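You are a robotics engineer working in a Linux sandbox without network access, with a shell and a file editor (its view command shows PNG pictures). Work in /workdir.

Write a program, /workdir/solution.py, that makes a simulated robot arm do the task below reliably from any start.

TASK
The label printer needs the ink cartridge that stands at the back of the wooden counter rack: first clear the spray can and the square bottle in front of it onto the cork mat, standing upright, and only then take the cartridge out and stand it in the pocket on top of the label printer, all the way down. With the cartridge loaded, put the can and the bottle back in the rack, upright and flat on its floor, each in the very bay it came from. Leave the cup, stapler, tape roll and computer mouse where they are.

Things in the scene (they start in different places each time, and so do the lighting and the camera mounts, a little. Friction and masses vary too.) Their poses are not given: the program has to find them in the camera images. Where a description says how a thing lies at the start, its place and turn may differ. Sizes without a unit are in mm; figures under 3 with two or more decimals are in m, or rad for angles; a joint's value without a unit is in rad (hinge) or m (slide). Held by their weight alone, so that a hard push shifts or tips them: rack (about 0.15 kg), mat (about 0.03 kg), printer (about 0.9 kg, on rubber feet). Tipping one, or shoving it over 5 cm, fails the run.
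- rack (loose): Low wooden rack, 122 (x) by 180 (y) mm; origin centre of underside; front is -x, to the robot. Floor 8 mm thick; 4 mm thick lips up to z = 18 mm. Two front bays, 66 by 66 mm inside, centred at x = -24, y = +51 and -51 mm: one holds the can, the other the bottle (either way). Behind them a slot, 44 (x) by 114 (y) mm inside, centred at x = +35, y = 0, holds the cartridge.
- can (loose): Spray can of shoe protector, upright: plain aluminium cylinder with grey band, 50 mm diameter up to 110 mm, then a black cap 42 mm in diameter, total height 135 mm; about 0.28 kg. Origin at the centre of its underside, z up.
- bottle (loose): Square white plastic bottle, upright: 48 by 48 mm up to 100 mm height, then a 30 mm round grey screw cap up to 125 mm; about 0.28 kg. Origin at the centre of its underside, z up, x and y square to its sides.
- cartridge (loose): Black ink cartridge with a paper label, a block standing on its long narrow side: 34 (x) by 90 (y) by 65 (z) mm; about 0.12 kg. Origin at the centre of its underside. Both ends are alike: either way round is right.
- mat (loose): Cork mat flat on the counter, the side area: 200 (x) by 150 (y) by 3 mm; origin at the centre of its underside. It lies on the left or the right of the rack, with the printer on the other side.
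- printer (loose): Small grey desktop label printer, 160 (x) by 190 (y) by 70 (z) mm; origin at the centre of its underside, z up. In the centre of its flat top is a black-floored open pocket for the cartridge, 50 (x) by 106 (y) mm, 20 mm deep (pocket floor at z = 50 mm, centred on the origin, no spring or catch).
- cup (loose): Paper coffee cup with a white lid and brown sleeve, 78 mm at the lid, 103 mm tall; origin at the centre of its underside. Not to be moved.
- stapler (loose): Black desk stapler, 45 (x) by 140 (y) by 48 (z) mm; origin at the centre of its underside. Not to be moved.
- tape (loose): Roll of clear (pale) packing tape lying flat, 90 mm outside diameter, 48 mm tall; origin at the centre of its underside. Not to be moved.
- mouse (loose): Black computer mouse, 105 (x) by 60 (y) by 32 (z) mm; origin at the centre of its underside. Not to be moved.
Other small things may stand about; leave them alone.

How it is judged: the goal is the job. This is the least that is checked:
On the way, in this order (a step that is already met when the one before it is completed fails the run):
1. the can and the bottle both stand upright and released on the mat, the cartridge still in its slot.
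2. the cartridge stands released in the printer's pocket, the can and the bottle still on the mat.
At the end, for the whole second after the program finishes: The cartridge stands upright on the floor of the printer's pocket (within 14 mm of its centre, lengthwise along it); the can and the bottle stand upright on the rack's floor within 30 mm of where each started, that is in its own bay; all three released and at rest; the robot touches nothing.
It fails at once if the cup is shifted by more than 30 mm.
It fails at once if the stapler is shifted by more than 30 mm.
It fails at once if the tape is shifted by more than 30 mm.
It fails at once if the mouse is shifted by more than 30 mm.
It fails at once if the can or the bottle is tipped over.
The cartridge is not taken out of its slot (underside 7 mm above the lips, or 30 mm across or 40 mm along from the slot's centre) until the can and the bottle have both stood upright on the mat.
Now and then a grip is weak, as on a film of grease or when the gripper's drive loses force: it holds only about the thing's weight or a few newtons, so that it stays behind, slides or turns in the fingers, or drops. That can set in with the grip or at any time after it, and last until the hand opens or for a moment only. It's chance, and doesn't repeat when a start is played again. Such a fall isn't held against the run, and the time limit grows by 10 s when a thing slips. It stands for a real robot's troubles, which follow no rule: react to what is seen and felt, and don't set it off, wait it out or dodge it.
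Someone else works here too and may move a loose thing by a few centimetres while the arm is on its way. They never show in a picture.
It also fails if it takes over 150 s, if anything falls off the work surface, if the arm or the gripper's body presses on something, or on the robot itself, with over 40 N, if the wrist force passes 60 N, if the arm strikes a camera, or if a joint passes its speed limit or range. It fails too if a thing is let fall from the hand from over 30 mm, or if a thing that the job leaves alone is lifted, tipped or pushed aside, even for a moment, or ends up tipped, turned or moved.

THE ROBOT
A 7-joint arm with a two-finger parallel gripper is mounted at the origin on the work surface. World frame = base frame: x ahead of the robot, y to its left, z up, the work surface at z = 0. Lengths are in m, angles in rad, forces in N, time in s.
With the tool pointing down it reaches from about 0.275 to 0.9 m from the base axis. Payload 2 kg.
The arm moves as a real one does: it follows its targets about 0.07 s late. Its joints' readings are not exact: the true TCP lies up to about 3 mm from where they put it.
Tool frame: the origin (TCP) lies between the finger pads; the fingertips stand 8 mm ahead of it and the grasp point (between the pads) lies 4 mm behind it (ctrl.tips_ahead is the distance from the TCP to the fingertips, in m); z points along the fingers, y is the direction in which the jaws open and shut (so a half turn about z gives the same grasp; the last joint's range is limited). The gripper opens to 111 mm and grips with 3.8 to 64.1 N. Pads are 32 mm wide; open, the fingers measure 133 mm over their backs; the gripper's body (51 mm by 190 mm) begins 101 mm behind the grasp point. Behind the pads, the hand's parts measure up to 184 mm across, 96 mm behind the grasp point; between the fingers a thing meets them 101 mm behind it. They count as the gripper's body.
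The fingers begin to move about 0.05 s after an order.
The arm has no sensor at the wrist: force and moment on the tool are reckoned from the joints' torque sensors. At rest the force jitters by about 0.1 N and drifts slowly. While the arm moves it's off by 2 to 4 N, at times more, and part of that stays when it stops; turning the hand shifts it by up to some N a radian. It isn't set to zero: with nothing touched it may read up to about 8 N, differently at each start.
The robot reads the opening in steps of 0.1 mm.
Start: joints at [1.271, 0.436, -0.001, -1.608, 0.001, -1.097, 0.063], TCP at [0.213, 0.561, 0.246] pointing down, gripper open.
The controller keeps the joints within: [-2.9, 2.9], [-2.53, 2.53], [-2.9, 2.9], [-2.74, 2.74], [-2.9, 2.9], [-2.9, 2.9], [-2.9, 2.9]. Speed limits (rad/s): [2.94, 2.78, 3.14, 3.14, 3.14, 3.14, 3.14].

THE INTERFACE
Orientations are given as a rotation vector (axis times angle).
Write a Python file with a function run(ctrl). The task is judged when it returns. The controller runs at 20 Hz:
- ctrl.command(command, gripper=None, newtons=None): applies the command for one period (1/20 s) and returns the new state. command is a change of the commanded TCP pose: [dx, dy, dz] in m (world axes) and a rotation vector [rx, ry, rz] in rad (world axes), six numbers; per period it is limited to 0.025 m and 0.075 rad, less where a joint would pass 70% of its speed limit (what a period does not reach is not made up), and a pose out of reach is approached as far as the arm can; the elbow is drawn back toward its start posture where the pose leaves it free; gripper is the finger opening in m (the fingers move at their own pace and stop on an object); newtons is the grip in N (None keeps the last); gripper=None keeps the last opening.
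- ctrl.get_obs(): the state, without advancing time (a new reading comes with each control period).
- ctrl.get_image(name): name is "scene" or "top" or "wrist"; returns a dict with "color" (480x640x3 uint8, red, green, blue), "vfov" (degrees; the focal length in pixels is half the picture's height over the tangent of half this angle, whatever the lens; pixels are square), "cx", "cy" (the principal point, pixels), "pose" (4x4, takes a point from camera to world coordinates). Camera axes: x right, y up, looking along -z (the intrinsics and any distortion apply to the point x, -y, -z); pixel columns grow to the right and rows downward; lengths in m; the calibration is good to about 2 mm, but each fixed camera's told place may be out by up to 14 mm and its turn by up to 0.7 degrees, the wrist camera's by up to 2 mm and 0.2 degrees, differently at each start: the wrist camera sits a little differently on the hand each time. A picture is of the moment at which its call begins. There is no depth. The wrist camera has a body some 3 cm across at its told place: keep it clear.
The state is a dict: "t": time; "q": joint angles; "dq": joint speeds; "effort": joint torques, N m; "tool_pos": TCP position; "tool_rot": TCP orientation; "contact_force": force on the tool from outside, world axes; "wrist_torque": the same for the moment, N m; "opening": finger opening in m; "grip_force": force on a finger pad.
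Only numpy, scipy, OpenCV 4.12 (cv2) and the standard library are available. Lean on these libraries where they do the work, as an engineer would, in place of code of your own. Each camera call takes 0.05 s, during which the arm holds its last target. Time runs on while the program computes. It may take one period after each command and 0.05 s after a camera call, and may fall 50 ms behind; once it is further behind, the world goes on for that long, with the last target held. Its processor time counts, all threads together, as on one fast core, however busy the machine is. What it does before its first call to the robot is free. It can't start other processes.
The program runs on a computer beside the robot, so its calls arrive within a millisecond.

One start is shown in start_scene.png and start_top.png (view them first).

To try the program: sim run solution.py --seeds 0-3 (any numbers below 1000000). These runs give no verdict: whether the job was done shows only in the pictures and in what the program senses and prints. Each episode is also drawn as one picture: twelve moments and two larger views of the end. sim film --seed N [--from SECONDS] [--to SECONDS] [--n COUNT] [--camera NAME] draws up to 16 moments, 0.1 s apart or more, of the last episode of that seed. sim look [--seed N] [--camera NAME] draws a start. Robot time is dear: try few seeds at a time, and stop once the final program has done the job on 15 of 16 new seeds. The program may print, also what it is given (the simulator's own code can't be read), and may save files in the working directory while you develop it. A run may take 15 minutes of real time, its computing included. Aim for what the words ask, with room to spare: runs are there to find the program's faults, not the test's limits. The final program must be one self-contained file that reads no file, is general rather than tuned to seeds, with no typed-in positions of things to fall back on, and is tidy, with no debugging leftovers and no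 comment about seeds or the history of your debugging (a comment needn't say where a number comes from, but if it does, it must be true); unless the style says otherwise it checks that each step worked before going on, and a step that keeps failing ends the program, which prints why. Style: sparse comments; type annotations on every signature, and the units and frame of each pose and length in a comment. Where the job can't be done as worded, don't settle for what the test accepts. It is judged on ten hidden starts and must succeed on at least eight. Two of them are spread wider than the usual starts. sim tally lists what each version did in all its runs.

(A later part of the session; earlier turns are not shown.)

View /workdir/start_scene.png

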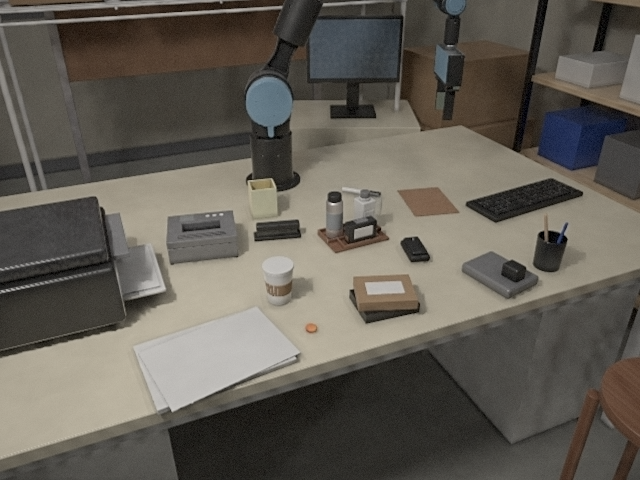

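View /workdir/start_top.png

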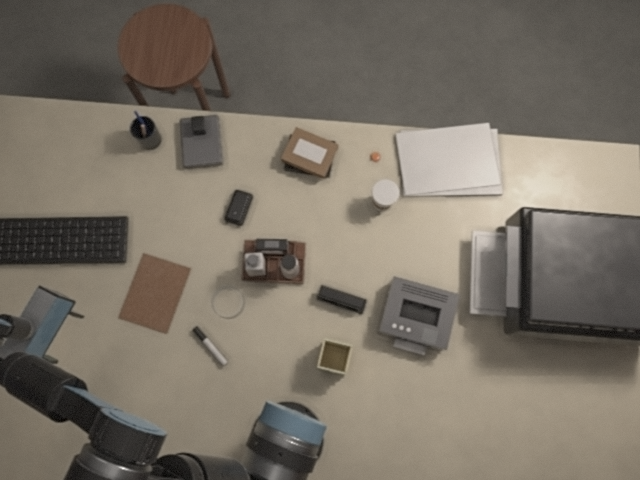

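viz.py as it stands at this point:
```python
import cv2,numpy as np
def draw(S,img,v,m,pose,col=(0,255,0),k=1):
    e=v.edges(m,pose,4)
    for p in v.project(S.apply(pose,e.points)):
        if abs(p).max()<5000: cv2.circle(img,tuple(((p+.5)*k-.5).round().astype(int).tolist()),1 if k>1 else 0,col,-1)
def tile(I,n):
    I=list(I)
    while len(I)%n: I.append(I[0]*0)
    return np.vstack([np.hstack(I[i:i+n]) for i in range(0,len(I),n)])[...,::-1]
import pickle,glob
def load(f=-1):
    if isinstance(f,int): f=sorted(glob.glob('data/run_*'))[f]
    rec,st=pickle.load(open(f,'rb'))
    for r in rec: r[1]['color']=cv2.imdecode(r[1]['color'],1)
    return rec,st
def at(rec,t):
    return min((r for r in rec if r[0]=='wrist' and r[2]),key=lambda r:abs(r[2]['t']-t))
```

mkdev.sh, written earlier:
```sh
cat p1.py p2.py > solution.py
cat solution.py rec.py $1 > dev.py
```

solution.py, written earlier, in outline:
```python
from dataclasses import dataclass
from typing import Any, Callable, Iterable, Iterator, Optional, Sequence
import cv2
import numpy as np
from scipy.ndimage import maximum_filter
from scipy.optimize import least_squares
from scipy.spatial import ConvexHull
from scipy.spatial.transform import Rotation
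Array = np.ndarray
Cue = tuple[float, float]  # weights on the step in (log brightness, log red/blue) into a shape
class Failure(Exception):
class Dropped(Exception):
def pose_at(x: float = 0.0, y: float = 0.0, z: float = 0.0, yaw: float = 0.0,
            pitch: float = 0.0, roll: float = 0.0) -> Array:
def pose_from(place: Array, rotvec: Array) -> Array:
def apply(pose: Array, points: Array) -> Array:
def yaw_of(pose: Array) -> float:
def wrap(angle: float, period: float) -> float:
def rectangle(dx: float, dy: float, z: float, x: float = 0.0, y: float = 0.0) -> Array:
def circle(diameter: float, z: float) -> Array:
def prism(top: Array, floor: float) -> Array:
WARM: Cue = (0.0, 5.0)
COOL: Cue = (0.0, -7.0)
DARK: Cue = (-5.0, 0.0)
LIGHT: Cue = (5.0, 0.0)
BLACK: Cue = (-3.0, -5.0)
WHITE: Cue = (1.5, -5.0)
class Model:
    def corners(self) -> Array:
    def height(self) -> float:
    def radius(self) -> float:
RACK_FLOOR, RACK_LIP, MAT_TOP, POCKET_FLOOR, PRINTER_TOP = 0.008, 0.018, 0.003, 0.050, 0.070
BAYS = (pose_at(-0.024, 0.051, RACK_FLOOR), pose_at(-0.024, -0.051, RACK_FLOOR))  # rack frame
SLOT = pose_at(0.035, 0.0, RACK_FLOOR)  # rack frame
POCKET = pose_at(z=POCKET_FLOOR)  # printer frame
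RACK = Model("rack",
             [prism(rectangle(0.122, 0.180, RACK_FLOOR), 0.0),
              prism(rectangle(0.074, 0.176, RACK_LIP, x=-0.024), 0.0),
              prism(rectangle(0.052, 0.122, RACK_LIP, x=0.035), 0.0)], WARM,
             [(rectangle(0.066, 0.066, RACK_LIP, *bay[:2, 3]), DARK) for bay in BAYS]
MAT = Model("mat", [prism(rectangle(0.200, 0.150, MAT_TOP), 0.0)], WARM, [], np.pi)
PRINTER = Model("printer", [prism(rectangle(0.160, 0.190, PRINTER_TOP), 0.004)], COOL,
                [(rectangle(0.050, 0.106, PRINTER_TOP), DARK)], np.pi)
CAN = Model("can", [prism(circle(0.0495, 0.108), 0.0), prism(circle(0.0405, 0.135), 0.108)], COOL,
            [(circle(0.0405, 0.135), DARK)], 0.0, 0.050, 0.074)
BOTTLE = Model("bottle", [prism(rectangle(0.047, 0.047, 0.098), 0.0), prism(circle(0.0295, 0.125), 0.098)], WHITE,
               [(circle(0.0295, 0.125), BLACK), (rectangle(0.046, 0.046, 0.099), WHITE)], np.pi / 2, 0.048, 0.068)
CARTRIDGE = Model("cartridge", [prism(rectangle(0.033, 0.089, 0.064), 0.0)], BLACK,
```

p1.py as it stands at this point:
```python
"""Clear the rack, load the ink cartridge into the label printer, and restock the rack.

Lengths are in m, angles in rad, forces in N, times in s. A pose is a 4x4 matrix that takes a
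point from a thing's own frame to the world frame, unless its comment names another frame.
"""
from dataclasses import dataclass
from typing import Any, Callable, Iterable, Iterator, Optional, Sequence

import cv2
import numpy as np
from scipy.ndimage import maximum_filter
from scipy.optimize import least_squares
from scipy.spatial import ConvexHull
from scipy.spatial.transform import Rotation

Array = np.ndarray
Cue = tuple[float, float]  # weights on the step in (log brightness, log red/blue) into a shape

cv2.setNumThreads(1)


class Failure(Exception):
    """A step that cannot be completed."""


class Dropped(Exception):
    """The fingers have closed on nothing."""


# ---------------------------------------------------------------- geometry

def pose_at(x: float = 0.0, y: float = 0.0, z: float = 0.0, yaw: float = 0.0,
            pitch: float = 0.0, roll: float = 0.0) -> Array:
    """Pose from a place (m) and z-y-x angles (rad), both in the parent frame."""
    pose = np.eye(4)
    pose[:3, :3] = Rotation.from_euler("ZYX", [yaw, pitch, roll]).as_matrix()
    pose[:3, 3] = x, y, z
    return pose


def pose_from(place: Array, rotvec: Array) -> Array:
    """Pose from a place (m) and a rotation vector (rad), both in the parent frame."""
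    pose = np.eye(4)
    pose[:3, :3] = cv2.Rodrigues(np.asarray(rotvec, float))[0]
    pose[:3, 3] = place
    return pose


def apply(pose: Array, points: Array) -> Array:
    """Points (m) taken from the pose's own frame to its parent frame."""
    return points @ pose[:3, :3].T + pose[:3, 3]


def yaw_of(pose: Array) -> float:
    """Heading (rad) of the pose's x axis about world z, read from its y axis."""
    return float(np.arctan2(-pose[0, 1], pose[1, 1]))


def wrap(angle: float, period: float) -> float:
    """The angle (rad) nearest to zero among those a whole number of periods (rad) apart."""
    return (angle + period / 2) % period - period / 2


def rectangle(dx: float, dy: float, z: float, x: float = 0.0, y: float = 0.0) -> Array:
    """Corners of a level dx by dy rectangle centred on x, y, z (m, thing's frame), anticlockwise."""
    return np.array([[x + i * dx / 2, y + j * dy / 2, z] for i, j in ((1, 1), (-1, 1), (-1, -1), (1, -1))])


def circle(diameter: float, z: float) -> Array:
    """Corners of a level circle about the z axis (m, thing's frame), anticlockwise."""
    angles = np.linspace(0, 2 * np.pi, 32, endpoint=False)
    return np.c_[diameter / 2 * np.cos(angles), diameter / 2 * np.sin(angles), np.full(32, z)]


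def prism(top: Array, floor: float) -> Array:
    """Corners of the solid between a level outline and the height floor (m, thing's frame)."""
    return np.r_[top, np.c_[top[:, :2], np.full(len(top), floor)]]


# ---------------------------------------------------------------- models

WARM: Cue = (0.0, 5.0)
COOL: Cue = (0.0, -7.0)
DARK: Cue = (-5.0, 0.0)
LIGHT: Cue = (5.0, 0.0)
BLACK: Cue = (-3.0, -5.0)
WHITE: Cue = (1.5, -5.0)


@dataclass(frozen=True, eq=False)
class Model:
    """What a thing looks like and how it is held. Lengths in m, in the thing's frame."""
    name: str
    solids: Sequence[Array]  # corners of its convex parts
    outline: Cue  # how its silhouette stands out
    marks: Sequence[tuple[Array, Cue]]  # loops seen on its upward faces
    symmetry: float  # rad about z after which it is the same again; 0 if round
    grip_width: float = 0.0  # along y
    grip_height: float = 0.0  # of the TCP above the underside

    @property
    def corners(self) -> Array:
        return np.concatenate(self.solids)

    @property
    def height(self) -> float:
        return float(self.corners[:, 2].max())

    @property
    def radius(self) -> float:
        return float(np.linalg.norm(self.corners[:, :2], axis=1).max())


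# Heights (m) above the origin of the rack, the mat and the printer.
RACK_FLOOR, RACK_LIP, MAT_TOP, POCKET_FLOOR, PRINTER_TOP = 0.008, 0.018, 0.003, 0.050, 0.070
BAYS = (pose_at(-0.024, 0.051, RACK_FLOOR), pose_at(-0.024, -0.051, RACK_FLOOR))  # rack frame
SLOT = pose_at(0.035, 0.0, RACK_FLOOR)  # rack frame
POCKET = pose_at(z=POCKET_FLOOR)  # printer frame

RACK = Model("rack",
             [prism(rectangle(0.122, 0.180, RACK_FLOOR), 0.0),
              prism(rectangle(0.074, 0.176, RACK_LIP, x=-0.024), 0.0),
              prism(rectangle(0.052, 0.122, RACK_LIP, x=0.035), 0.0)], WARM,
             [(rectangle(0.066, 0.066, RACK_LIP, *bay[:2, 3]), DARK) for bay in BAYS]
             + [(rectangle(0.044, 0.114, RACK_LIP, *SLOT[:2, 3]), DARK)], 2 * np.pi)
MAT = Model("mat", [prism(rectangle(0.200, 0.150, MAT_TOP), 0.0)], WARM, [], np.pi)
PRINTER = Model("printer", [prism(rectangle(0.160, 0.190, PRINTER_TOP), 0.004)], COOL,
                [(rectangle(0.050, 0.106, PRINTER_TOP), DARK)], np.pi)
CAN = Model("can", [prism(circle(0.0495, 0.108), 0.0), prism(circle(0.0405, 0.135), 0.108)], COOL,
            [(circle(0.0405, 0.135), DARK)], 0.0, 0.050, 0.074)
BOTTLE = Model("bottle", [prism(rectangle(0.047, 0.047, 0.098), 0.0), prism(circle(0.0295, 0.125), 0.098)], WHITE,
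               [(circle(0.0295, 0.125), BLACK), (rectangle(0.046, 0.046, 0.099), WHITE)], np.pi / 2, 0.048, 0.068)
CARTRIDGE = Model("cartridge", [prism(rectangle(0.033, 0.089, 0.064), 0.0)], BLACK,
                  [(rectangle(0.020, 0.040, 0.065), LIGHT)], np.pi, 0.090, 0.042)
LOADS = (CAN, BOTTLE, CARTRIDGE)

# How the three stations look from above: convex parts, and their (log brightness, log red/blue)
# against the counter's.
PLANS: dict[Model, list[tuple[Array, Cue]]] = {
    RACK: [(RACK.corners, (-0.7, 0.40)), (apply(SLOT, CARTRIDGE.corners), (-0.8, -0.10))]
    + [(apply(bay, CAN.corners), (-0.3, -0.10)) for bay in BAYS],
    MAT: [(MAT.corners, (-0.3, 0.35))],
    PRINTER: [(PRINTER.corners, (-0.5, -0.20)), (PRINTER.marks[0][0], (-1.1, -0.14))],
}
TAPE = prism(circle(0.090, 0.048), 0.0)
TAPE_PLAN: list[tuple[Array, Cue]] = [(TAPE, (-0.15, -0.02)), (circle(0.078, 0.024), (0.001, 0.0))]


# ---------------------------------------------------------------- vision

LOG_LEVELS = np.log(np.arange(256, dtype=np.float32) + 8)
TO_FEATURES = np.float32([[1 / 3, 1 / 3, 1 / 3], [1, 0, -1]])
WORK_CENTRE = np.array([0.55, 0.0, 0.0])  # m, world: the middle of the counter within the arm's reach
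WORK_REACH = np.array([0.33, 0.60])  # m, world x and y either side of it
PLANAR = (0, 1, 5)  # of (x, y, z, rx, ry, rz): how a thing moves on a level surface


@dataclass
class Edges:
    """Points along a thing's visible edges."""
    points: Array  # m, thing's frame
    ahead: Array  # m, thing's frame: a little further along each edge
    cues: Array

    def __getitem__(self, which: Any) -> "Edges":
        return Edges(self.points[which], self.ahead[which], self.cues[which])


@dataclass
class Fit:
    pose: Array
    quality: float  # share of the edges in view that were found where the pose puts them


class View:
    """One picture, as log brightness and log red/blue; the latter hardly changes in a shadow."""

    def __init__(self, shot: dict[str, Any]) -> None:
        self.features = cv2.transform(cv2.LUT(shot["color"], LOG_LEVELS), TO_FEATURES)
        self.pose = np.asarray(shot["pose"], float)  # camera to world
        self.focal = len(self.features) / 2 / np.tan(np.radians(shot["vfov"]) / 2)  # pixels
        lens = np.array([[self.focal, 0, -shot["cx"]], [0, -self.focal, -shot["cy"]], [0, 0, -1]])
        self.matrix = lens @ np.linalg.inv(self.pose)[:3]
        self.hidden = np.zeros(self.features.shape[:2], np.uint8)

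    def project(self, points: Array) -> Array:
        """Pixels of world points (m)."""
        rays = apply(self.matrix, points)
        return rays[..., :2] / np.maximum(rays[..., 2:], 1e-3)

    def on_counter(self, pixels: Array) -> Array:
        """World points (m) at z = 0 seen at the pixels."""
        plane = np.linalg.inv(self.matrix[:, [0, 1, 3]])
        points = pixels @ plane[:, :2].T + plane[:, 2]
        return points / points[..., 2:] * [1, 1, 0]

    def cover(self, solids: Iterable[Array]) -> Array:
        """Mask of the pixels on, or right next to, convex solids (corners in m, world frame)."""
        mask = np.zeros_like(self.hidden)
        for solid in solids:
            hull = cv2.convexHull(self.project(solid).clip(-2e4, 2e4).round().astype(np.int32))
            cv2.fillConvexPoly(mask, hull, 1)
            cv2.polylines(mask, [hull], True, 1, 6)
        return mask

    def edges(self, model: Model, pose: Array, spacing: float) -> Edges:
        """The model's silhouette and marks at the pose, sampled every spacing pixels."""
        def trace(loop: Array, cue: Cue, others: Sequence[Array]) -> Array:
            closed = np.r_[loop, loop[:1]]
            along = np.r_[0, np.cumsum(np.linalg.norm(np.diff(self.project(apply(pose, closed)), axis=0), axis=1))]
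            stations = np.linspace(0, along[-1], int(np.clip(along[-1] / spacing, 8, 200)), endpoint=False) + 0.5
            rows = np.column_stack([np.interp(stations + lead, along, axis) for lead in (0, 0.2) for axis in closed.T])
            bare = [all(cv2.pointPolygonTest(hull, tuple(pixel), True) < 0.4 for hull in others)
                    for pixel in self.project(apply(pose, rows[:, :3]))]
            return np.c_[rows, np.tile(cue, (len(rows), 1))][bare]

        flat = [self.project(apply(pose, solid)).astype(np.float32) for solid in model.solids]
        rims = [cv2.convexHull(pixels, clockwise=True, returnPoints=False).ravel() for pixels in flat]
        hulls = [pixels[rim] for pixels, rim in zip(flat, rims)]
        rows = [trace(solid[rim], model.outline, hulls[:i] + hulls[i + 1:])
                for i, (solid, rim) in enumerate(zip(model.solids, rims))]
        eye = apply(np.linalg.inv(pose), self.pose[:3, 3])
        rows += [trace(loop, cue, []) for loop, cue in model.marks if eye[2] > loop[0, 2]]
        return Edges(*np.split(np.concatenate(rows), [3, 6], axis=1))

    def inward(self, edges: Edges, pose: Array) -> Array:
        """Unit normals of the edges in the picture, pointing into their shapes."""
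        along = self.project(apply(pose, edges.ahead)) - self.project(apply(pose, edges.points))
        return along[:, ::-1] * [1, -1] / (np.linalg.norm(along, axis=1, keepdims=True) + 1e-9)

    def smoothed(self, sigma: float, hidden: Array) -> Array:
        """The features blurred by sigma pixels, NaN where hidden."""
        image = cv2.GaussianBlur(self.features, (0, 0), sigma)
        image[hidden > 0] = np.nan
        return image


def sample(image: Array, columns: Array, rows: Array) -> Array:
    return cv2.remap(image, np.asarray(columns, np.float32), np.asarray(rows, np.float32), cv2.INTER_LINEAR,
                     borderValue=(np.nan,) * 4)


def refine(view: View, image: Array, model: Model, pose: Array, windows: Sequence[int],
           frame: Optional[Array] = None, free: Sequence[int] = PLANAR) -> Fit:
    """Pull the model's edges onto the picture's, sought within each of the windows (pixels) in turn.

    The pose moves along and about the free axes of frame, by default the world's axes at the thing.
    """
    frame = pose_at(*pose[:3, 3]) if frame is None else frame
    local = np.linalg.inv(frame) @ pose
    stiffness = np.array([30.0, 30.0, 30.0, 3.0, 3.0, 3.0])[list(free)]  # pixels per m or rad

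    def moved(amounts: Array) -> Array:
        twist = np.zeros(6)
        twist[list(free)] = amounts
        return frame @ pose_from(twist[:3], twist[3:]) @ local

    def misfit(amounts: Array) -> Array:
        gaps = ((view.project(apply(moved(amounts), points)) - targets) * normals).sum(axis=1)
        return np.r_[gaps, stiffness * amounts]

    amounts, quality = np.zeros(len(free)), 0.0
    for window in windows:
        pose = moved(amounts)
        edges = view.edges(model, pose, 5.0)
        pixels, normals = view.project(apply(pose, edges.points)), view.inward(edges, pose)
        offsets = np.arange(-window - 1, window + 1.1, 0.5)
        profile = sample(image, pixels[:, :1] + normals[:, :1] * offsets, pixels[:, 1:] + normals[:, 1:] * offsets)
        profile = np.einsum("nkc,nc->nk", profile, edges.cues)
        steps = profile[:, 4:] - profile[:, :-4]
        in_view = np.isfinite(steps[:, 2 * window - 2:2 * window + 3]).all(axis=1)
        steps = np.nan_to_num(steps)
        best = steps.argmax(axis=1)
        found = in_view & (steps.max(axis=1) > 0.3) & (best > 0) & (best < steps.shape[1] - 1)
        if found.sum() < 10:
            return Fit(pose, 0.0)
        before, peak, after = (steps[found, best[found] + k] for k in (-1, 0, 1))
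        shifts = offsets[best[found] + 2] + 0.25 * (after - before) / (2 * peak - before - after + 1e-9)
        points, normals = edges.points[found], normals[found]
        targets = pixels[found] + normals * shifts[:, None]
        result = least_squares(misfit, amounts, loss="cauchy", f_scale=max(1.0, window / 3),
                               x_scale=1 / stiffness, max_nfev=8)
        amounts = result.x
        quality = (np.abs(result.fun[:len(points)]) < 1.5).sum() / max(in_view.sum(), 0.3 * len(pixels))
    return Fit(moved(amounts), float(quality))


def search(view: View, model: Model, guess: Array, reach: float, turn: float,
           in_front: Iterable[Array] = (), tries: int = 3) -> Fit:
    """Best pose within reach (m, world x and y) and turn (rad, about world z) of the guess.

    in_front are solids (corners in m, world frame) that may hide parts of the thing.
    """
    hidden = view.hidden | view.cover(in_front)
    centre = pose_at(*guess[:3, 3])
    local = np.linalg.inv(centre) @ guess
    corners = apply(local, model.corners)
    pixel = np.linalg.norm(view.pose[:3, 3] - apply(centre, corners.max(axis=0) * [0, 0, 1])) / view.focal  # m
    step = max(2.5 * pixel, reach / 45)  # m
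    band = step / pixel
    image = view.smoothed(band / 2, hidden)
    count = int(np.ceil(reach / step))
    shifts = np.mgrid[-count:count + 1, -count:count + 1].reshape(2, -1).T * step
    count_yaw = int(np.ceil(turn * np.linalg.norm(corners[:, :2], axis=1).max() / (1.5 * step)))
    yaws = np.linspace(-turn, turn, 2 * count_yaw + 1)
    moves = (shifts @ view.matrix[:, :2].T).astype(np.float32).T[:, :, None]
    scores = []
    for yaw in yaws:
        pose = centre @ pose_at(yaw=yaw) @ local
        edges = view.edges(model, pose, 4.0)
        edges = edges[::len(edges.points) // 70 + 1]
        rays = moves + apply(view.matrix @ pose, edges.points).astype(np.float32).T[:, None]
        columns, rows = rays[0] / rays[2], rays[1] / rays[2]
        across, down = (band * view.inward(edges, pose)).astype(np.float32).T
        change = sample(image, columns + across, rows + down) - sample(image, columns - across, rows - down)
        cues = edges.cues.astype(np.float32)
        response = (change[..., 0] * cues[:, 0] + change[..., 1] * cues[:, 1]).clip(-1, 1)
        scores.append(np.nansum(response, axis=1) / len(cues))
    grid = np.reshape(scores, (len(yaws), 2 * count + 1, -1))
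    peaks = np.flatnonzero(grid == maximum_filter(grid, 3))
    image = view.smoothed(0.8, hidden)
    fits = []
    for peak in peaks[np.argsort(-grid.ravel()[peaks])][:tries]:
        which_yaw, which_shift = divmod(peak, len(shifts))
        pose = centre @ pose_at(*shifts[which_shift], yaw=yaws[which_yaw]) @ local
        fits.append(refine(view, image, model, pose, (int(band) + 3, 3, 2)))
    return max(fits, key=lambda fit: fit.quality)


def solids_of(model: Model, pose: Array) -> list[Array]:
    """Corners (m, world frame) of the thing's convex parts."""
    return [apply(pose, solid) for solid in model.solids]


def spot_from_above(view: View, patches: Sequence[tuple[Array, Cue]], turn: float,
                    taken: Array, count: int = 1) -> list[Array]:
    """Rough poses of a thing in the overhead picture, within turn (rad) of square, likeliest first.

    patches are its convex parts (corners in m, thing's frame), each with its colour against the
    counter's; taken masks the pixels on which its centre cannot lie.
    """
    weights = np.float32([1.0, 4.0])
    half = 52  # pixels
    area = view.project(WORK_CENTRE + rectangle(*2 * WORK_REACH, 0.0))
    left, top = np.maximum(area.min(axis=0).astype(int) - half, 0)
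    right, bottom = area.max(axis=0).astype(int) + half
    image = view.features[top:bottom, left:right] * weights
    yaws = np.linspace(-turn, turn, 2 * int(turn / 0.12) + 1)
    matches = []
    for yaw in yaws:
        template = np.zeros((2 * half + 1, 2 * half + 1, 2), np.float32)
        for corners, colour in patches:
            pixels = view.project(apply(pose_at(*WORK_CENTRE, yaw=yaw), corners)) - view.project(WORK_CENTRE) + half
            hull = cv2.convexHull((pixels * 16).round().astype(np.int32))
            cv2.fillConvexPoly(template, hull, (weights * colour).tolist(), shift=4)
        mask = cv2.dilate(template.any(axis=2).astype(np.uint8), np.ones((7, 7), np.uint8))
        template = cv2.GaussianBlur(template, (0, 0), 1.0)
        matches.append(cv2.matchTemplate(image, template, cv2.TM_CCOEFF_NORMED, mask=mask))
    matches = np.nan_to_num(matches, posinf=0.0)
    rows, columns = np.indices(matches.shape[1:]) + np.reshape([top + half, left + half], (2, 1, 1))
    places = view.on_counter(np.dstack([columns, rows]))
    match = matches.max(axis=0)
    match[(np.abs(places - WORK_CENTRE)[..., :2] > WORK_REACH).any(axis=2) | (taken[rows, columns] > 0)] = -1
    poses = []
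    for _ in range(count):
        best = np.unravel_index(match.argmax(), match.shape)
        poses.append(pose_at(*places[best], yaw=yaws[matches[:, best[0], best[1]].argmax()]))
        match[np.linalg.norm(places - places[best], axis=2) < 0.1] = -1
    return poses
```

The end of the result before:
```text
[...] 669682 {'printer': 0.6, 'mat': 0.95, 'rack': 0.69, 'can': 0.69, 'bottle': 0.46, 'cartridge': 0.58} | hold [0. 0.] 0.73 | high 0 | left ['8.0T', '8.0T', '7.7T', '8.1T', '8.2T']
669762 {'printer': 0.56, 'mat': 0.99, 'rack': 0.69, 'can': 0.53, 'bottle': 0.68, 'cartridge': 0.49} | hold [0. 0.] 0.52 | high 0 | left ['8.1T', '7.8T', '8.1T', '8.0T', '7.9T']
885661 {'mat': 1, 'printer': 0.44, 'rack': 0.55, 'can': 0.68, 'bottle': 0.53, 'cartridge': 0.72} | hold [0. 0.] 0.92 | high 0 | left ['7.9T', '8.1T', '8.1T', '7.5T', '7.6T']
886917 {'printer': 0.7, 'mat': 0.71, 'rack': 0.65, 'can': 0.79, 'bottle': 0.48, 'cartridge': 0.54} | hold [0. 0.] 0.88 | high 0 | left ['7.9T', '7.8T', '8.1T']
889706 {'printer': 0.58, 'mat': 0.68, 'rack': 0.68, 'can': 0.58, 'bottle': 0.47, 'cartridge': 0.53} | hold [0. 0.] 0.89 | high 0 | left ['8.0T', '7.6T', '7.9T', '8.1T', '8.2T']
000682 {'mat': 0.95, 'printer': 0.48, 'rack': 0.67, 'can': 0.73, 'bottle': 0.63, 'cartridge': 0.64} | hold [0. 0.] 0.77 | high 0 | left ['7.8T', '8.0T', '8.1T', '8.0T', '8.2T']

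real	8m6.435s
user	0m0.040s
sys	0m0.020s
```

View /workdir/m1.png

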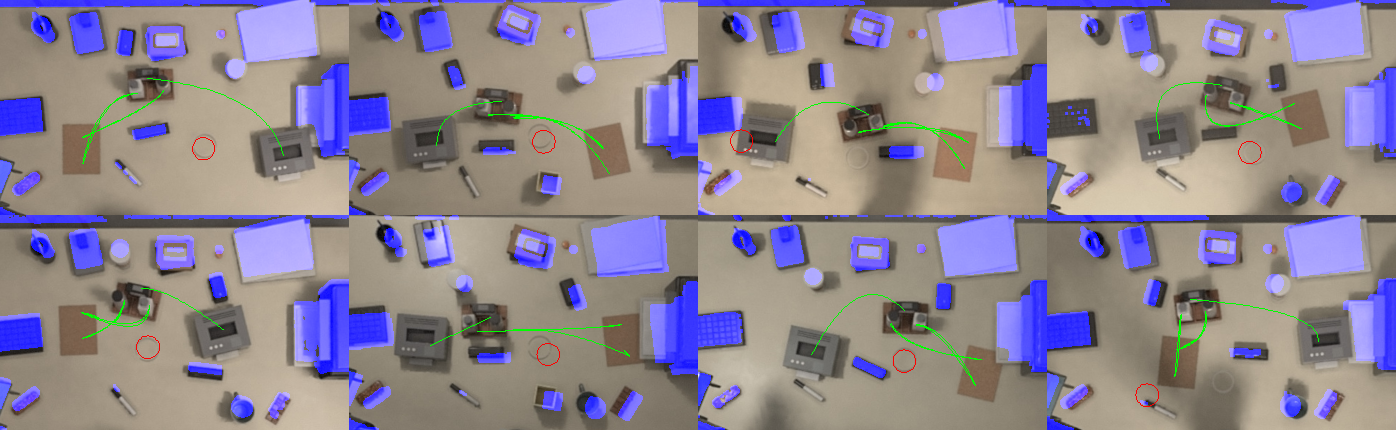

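```bash
cd /workdir; awk '$1>33 && $1<58' data/log_*886917.txt | awk '$2!="hold" || NR%5==0'; python3 -c "
from viz import *
rec,_=load(glob.glob('data/run_*886917.pkl')[0])
W=[r for r in rec if r[0]=='wrist' and r[2] and 44<r[2]['t']<60]
print([round(r[2]['t'],1) for r in W])
cv2.imwrite('m2.png',tile([r[1]['color'][:400] for r in W[-6:]],3))"
sed -i 's/cv2.imwrite(.m1.png.,tile(o\[:12\],4))/cv2.imwrite(sys.argv[3],tile(o[:12],4))/' z.py; cp z.py fits.py; python3 fits.py 885661 .62 a.png;python3 fits.py 669682 .62 b.png;python3 fits.py 669762 .6 c.png; python3 -c "
import cv2,numpy as np
cv2.imwrite('m1.png',np.vstack([cv2.imread(x+'.png') for x in 'abc']))"
```

View /workdir/m2.png

View /workdir/m1.png

```text
 33.42 fit mat       r0.012 q0.94 [ 0.4911 -0.409   0.    ] yaw 0.132 d [ 0.7 -1. ]
 33.42 route z0.086
 33.82 hold [0. 0.] m0.93 open 0.0481 g19.9 z0.155 fz-2.6
 34.32 hold [0. 0.] m0.93 open 0.0481 g19.9 z0.154 fz-1.1
 34.72 fit mat       r0.012 q0.96 [ 0.4898 -0.4097  0.    ] yaw 0.133 d [-1.2 -0.7]
 34.82 hold [0. 0.] m0.93 open 0.0481 g19.9 z0.154 fz-0.6
 35.32 hold [0. 0.] m0.93 open 0.0481 g19.9 z0.109 fz-0.1
 36.72 feel True left 7.8 mm
 38.57 fit bottle    r0.012 q0.64 [ 0.5403 -0.395   0.003 ] yaw 0.085 d [ 0.2 -2.1]
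 38.57 fit bottle    r0.070 q0.64 [ 0.5403 -0.395   0.003 ] yaw 0.085 d [ 0.2 -2.1]
 38.57 fit mat       r0.012 q1.00 [ 0.4901 -0.4091  0.    ] yaw 0.136 d [0.2 0.6]
 40.92 fit cartridge r0.012 q1.00 [0.5703 0.1282 0.008 ] yaw 0.016 d [-1.3 -3.8]
 43.27 feel False left 0.7 mm
 43.88 route z0.086
 44.17 hold [0. 0.] m0.99 open 0.0899 g20.0 z0.060 fz-1.9
 44.67 hold [0. 0.] m0.99 open 0.0899 g20.0 z0.121 fz0.5
 44.77 route z0.086
 45.08 hold [0. 0.] m0.98 open 0.0899 g20.0 z0.128 fz1.1
 45.58 hold [0. 0.] m0.97 open 0.0899 g20.0 z0.128 fz0.1
 46.08 hold [0. 0.] m0.98 open 0.0899 g20.0 z0.129 fz0.4
 46.58 hold [0. 0.] m0.98 open 0.0899 g20.0 z0.129 fz-0.4
 47.17 hold [0. 0.] m0.98 open 0.0899 g20.0 z0.128 fz-0.3
 47.17 fit printer   r0.012 q0.70 [0.4573 0.369  0.    ] yaw -0.060 d [-0.6 -0.9]
 47.17 fit printer   r0.070 q0.70 [0.4573 0.369  0.    ] yaw -0.060 d [-0.6 -0.9]
 48.29 hold [0. 0.] m0.98 open 0.0899 g20.0 z0.123 fz0.7
 50.94 feel True left 8.1 mm
 52.79 fit cartridge r0.012 q0.46 [0.4553 0.3666 0.05  ] yaw -0.051 d [-2.1 -2.4]
 52.79 fit cartridge r0.070 q0.59 [0.4938 0.3683 0.05  ] yaw -0.051 d [36.5 -0.7]
 52.79 fit printer   r0.012 q0.80 [0.4579 0.3701 0.    ] yaw -0.058 d [0.6 1.2]
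 53.91 fit cartridge r0.012 q0.57 [0.4993 0.3676 0.05  ] yaw -0.050 d [ 5.4 -0.6]
 53.91 fit cartridge r0.070 q0.57 [0.4993 0.3676 0.05  ] yaw -0.050 d [ 5.4 -0.6]
 56.34 feel False left 0.7 mm
[44.1, 44.2, 44.3, 44.4, 44.5, 44.6, 44.7, 44.8, 44.9, 45.0, 45.1, 45.2, 45.3, 45.4, 45.5, 45.6, 45.7, 45.8, 45.9, 46.0, 46.1, 46.2, 46.3, 46.4, 46.5, 46.6, 46.7, 46.8, 46.9, 47.0, 47.2, 48.1, 48.2, 48.3, 48.4, 50.9, 52.8, 53.9, 58.9]
```

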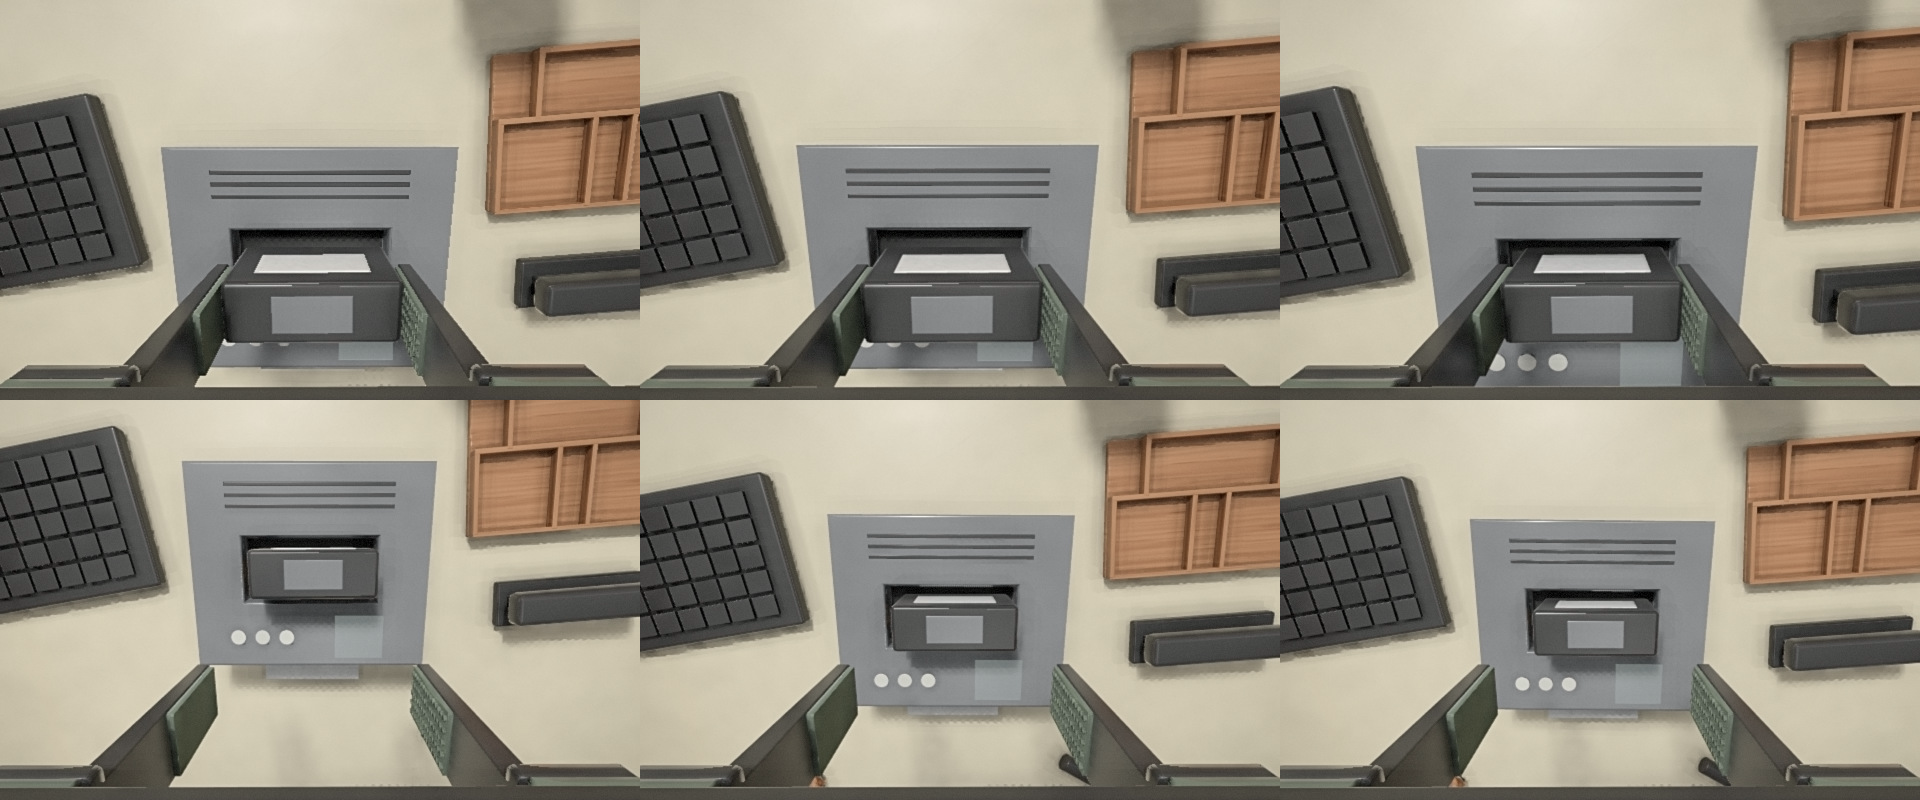

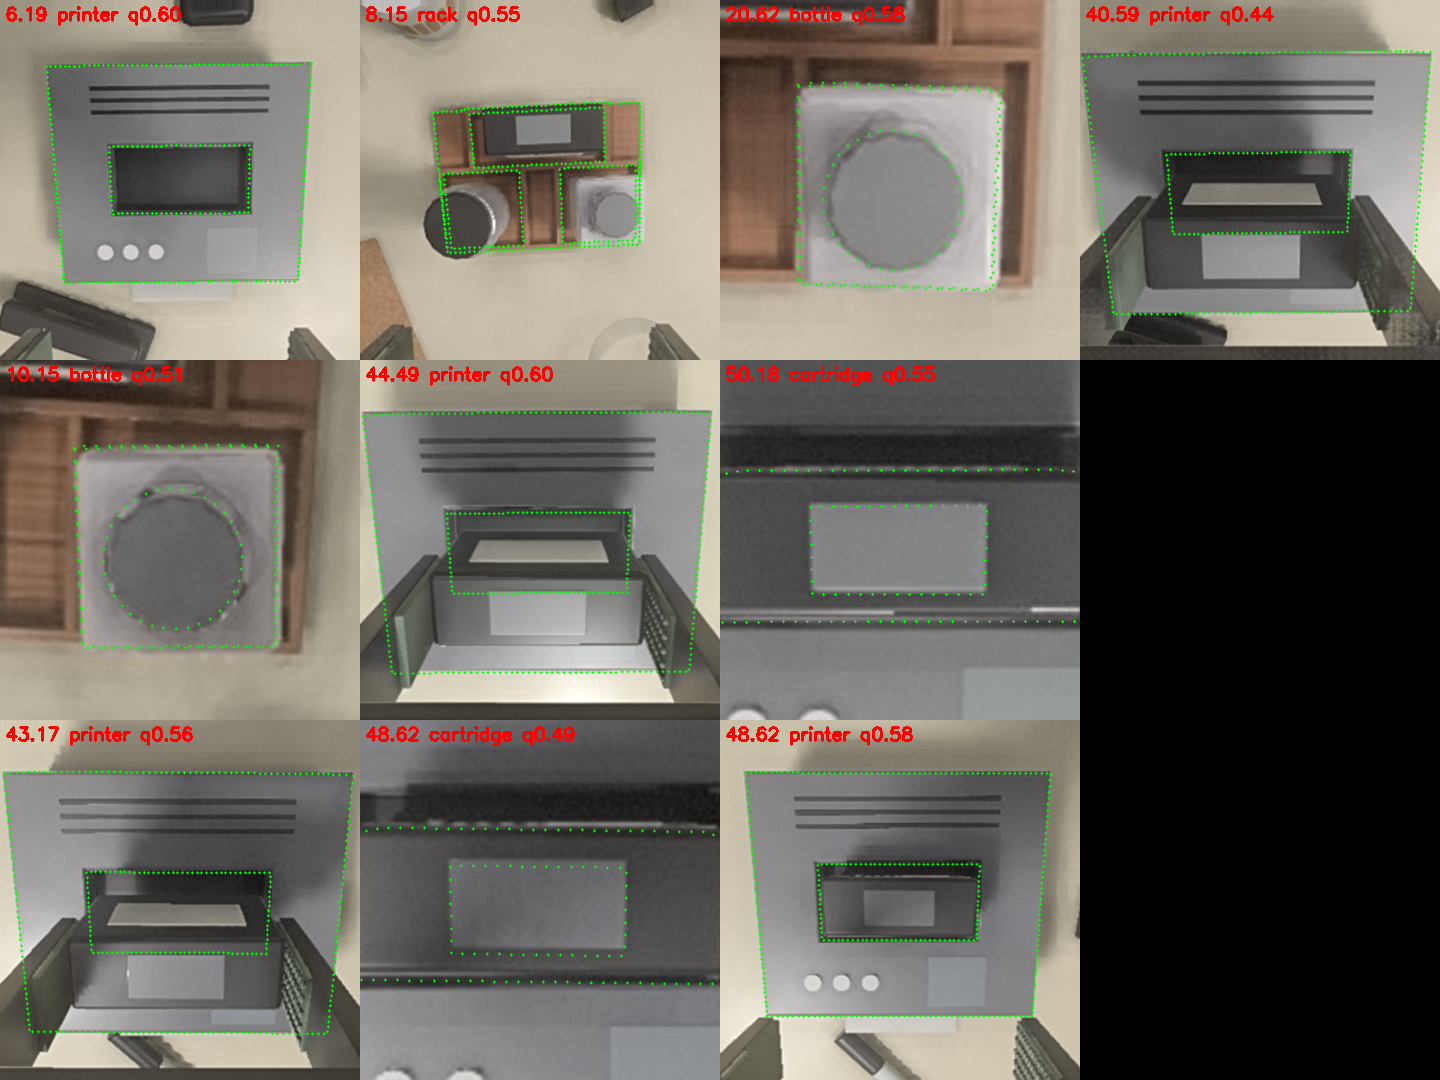

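```bash
cd /workdir; cat > mkbench.py <<'E'
import solution as S,re
from viz import *
M={m.name:m for m in (S.CAN,S.BOTTLE,S.CARTRIDGE,S.RACK,S.MAT,S.PRINTER)}
B=[]
for f in sorted(glob.glob('data/log_*'))[-8:]:
    rec,(st,_)=load(f.replace('log_','run_')[:-3]+'pkl');W={};seen=set()
    class C:
        tips_ahead=.008
        def get_obs(s): return st[0]
        def get_image(s,n): return s.r[1]
    c=C();c.r=rec[0];arm=S.Arm(c);F=[]
    for l in open(f):
        p=l.split()
        if p[1]=='fit': F.append((float(p[0]),p[2],float(p[3][1:]),float(p[4][1:]),S.pose_at(*map(float,re.search(r'\[(.*?)\]',l)[1].split()),float(p[p.index('yaw')+1]))))
    t0=[x[0] for x in F if x[1]=='can'][0]
    for n in('can','bottle'): W[n]=max((x for x in F if x[0]==t0 and x[1]==n),key=lambda x:x[3])[4]
    W['cartridge']=[x for x in F if x[1]=='rack'][0][4]@S.SLOT
    for t,n,r,q,P in F:
        if (t,n) in seen or (t==t0 and n!='rack') or ('886917' in f and t>53): continue
        seen.add((t,n));c.r=at(rec,t);arm.state=c.r[2];v=arm.look();W[n]=P
        W2=dict(W)
        if arm.state['grip_force']>10:
            w=arm.state['opening'];h=min(('can','bottle','cartridge'),key=lambda k:np.linalg.norm(W[k][:2,3]-held_at)) 
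            W2[h]=arm.tool@S.pose_at(z=M[h].grip_height,roll=np.pi)
        elif n in('can','bottle','cartridge'): held_at=P[:2,3]
        H={k:W2[k][2,3]+M[k].height for k in('can','bottle','cartridge')}
        fr=[s for k in H if H[k]>H.get(n,0) for s in S.solids_of(M[k],W2[k])] if t>t0 else []
        B.append((f[-10:-4],t,n,P,c.r[1],v.hidden|v.cover(fr)))
pickle.dump(B,open('bench.pkl','wb'));print(len(B))
E
python3 mkbench.py
cat > dims.py <<'E'
import solution as S,pickle,numpy as np
from dataclasses import replace
from solution import prism,rectangle as Rr,circle
B=pickle.load(open('bench.pkl','rb'));D={}
for f,t,n,P,sh,hid in B:
    v=S.View(sh);D.setdefault(n,[]).append((v,v.smoothed(.8,hid),P))
def ev(n,m,tag):
    q=np.array([S.refine(v,im,m,P,(4,3,2)).quality for v,im,P in D[n]]);print(n,tag,'%.3f min %.2f'%(q.mean(),q.min()))
for e in(0,.001,.002):
  for g in(0,.002,.003,.004): ev('printer',replace(S.PRINTER,solids=[prism(Rr(.16-e,.19-e,.07),.004)],marks=[(Rr(.05+g,.106+g,.07),S.DARK)]),(e,g))
for w in(.048,.047,.046):
  for d in(.0305,.0295,.0285): ev('bottle',replace(S.BOTTLE,solids=[prism(Rr(w,w,.097),0),prism(circle(d,.125),.097)],marks=[(circle(d,.125),S.BLACK)]),(w,d))
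ev('bottle',S.BOTTLE,'now')
for d in(.0415,.0405,.0395):
  for w in(.0495,.0485): ev('can',replace(S.CAN,solids=[prism(circle(w,.106),0),prism(circle(d,.135),.106)],marks=[(circle(d,.135),S.DARK)]),(w,d))
E
OMP_NUM_THREADS=1 python3 dims.py
```

```text
192
printer (0, 0) 0.598 min 0.44
printer (0, 0.002) 0.633 min 0.50
printer (0, 0.003) 0.635 min 0.46
printer (0, 0.004) 0.622 min 0.48
printer (0.001, 0) 0.643 min 0.45
printer (0.001, 0.002) 0.674 min 0.44
printer (0.001, 0.003) 0.673 min 0.47
printer (0.001, 0.004) 0.670 min 0.49
printer (0.002, 0) 0.644 min 0.42
printer (0.002, 0.002) 0.668 min 0.45
printer (0.002, 0.003) 0.671 min 0.48
printer (0.002, 0.004) 0.660 min 0.51
bottle (0.048, 0.0305) 0.806 min 0.64
bottle (0.048, 0.0295) 0.827 min 0.69
bottle (0.048, 0.0285) 0.799 min 0.65
bottle (0.047, 0.0305) 0.703 min 0.54
bottle (0.047, 0.0295) 0.771 min 0.55
bottle (0.047, 0.0285) 0.740 min 0.53
bottle (0.046, 0.0305) 0.568 min 0.46
bottle (0.046, 0.0295) 0.575 min 0.42
bottle (0.046, 0.0285) 0.558 min 0.41
bottle now 0.680 min 0.49
can (0.0495, 0.0415) 0.765 min 0.64
can (0.0485, 0.0415) 0.653 min 0.57
can (0.0495, 0.0405) 0.788 min 0.70
can (0.0485, 0.0405) 0.738 min 0.65
can (0.0495, 0.0395) 0.788 min 0.68
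can (0.0485, 0.0395) 0.722 min 0.64
```

```bash
cd /workdir; python3 - <<'E'
s=open('p1.py').read()
def R(a,b):
    global s
    assert s.count(a)>=1,a
    s=s.replace(a,b)
R("prism(rectangle(0.047, 0.047, 0.098), 0.0), prism(circle(0.0295, 0.125), 0.098)]","prism(rectangle(0.048, 0.048, 0.097), 0.0), prism(circle(0.0295, 0.125), 0.097)]")
R(", (rectangle(0.046, 0.046, 0.099), WHITE)]","]")
R("rectangle(0.160, 0.190, PRINTER_TOP)","rectangle(0.159, 0.189, PRINTER_TOP)");R("rectangle(0.050, 0.106, PRINTER_TOP)","rectangle(0.052, 0.108, PRINTER_TOP)")
R("    amounts, quality = np.zeros(len(free)), 0.0\n","    amounts = np.zeros(len(free))\n")
a=s.index("        edges = view.edges(model, pose, 5.0)");b=s.index("def search(")
s=s[:a]+'''        edges = view.edges(model, pose, 5.0)
        pixels, normals, steps = edge_steps(view, image, edges, pose, window)
        steps = np.nan_to_num(steps)
        best = steps.argmax(axis=1)
        found = (steps.max(axis=1) > 0.3) & (best > 0) & (best < steps.shape[1] - 1)
        if found.sum() < 10:
            return Fit(pose, 0.0)
        before, peak, after = (steps[found, best[found] + k] for k in (-1, 0, 1))
        shifts = best[found] / 2 - window + 0.25 * (after - before) / (2 * peak - before - after + 1e-9)
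        points, normals = edges.points[found], normals[found]
        targets = pixels[found] + normals * shifts[:, None]
        amounts = least_squares(misfit, amounts, loss="cauchy", f_scale=max(1.0, window / 3),
                                x_scale=1 / stiffness, max_nfev=8).x
    return Fit(moved(amounts), quality_of(view, image, model, moved(amounts)))


'''+s[b:]
R('''def refine(''','''def edge_steps(view: View, image: Array, edges: Edges, pose: Array, window: float) -> tuple[Array, Array, Array]:
    """The edges' pixels, their normals, and the step in their cue every half pixel within window pixels across."""
    pixels, normals = view.project(apply(pose, edges.points)), view.inward(edges, pose)
    offsets = np.arange(-window - 1, window + 1.1, 0.5)
    profile = sample(image, pixels[:, :1] + normals[:, :1] * offsets, pixels[:, 1:] + normals[:, 1:] * offsets)
    profile = np.einsum("nkc,nc->nk", profile, edges.cues)
    return pixels, normals, profile[:, 4:] - profile[:, :-4]


def quality_of(view: View, image: Array, model: Model, pose: Array) -> float:
    """How well (0..1) the picture shows the edges at the pose; each side of the thing has to do its share."""
    edges = view.edges(model, pose, 3.0)
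    _, normals, steps = edge_steps(view, image, edges, pose, TOL)
    strength = (steps.max(axis=1) / SAT).clip(0, 1)
    headings = np.arctan2(normals[:, 1], normals[:, 0])
    sides = np.round((headings - np.angle(np.exp(4j * headings).sum()) / 4) / (np.pi / 2)) % 4
    shares = []
    for side in range(4):
        seen = strength[(sides == side) & np.isfinite(strength)]
        shares.append((seen.sum() + 1.5) / (len(seen) + 3))
    return float(np.prod(shares) ** 0.25 * min(1.0, np.isfinite(strength).mean() / 0.25))


def refine(''')
R("PLANAR = (","TOL, SAT = 1.5, 0.7\nPLANAR = (")
R("(int(band) + 3, 3, 2)","(int(band) + 3, 3)")
R("# share of the edges in view that were found where the pose puts them","# 0..1")
open('p1.py','w').write(s)
E
sh mkdev.sh
cat > bench.py <<'E'
import solution as S,pickle,numpy as np,sys
from multiprocessing import Pool
M={m.name:m for m in (S.CAN,S.BOTTLE,S.CARTRIDGE,S.RACK,S.MAT,S.PRINTER)}
B=pickle.load(open('bench.pkl','rb'))
PAR=[(1.5,.7),(1,.7),(1.5,1.2),(1.5,.45)]
def one(i):
    f,t,n,P,sh,hid=B[i];v=S.View(sh);v.hidden=hid;m=M[n];A=[];r0=S.refine
    def rf(*a,**k):
        x=r0(*a,**k);A.append(x);return x
    S.refine=rf;k=bool(m.symmetry)
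    g=P@S.pose_at(.02,-.025,0,.12*k)
    best=S.search(v,m,g,.07,.4*k,tries=10);S.refine=r0;im=v.smoothed(.8,hid)
    d=lambda x:np.linalg.norm((x.pose-P)[:2,3]);tr=S.refine(v,im,m,P,(4,3));out=[]
    for S.TOL,S.SAT in PAR:
        out.append((S.quality_of(v,im,m,tr.pose),max([S.quality_of(v,im,m,x.pose) for x in A if d(x)>.008]+[0])))
    S.TOL,S.SAT=PAR[0]
    return n,f,t,d(best),out
if __name__=='__main__':
  R=Pool(4).map(one,range(len(B)))
  for n in M:
    X=[r for r in R if r[0]==n];Q=np.array([r[4] for r in X])
    print(n,len(X),'worst err %.1f'%(1000*max(r[3] for r in X)),[(r[1],r[2],round(r[3]*1000)) for r in X if r[3]>.003])
    for j,p in enumerate(PAR): print('    ',p,'true min %.2f med %.2f | rival max %.2f med %.2f | gap min %.2f'%(Q[:,j,0].min(),np.median(Q[:,j,0]),Q[:,j,1].max(),np.median(Q[:,j,1]),(Q[:,j,0]-Q[:,j,1]).min()))
E
OMP_NUM_THREADS=1 python3 bench.py
```

```text
can 30 worst err 0.2 []
     (1.5, 0.7) true min 0.84 med 0.95 | rival max 0.52 med 0.38 | gap min 0.41
     (1, 0.7) true min 0.82 med 0.93 | rival max 0.47 med 0.34 | gap min 0.41
     (1.5, 1.2) true min 0.75 med 0.86 | rival max 0.44 med 0.30 | gap min 0.43
     (1.5, 0.45) true min 0.90 med 0.96 | rival max 0.57 med 0.47 | gap min 0.33
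bottle 30 worst err 1.5 []
     (1.5, 0.7) true min 0.70 med 0.80 | rival max 0.58 med 0.35 | gap min 0.20
     (1, 0.7) true min 0.67 med 0.79 | rival max 0.57 med 0.34 | gap min 0.20
     (1.5, 1.2) true min 0.56 med 0.66 | rival max 0.53 med 0.29 | gap min 0.10
     (1.5, 0.45) true min 0.78 med 0.89 | rival max 0.62 med 0.43 | gap min 0.28
cartridge 16 worst err 34.2 [('669682', 50.18, 9), ('889706', 49.96, 34)]
     (1.5, 0.7) true min 0.57 med 0.89 | rival max 0.48 med 0.41 | gap min 0.17
     (1, 0.7) true min 0.52 med 0.88 | rival max 0.47 med 0.39 | gap min 0.15
     (1.5, 1.2) true min 0.50 med 0.79 | rival max 0.41 med 0.34 | gap min 0.17
     (1.5, 0.45) true min 0.62 med 0.92 | rival max 0.55 med 0.47 | gap min 0.19
rack 43 worst err 0.3 []
     (1.5, 0.7) true min 0.58 med 0.91 | rival max 0.62 med 0.50 | gap min 0.13
     (1, 0.7) true min 0.56 med 0.89 | rival max 0.61 med 0.47 | gap min 0.13
     (1.5, 1.2) true min 0.46 med 0.73 | rival max 0.50 med 0.38 | gap min 0.10
     (1.5, 0.45) true min 0.63 med 0.97 | rival max 0.70 med 0.58 | gap min 0.14
mat 49 worst err 0.6 []
     (1.5, 0.7) true min 0.52 med 0.79 | rival max 0.55 med 0.40 | gap min 0.20
     (1, 0.7) true min 0.52 med 0.79 | rival max 0.54 med 0.40 | gap min 0.18
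     (1.5, 1.2) true min 0.36 med 0.54 | rival max 0.40 med 0.30 | gap min 0.10
     (1.5, 0.45) true min 0.63 med 0.82 | rival max 0.60 med 0.47 | gap min 0.19
printer 24 worst err 1.0 []
     (1.5, 0.7) true min 0.43 med 0.56 | rival max 0.49 med 0.32 | gap min 0.05
     (1, 0.7) true min 0.42 med 0.55 | rival max 0.49 med 0.32 | gap min 0.04
     (1.5, 1.2) true min 0.31 med 0.40 | rival max 0.41 med 0.24 | gap min -0.02
     (1.5, 0.45) true min 0.58 med 0.75 | rival max 0.57 med 0.42 | gap min 0.16
```

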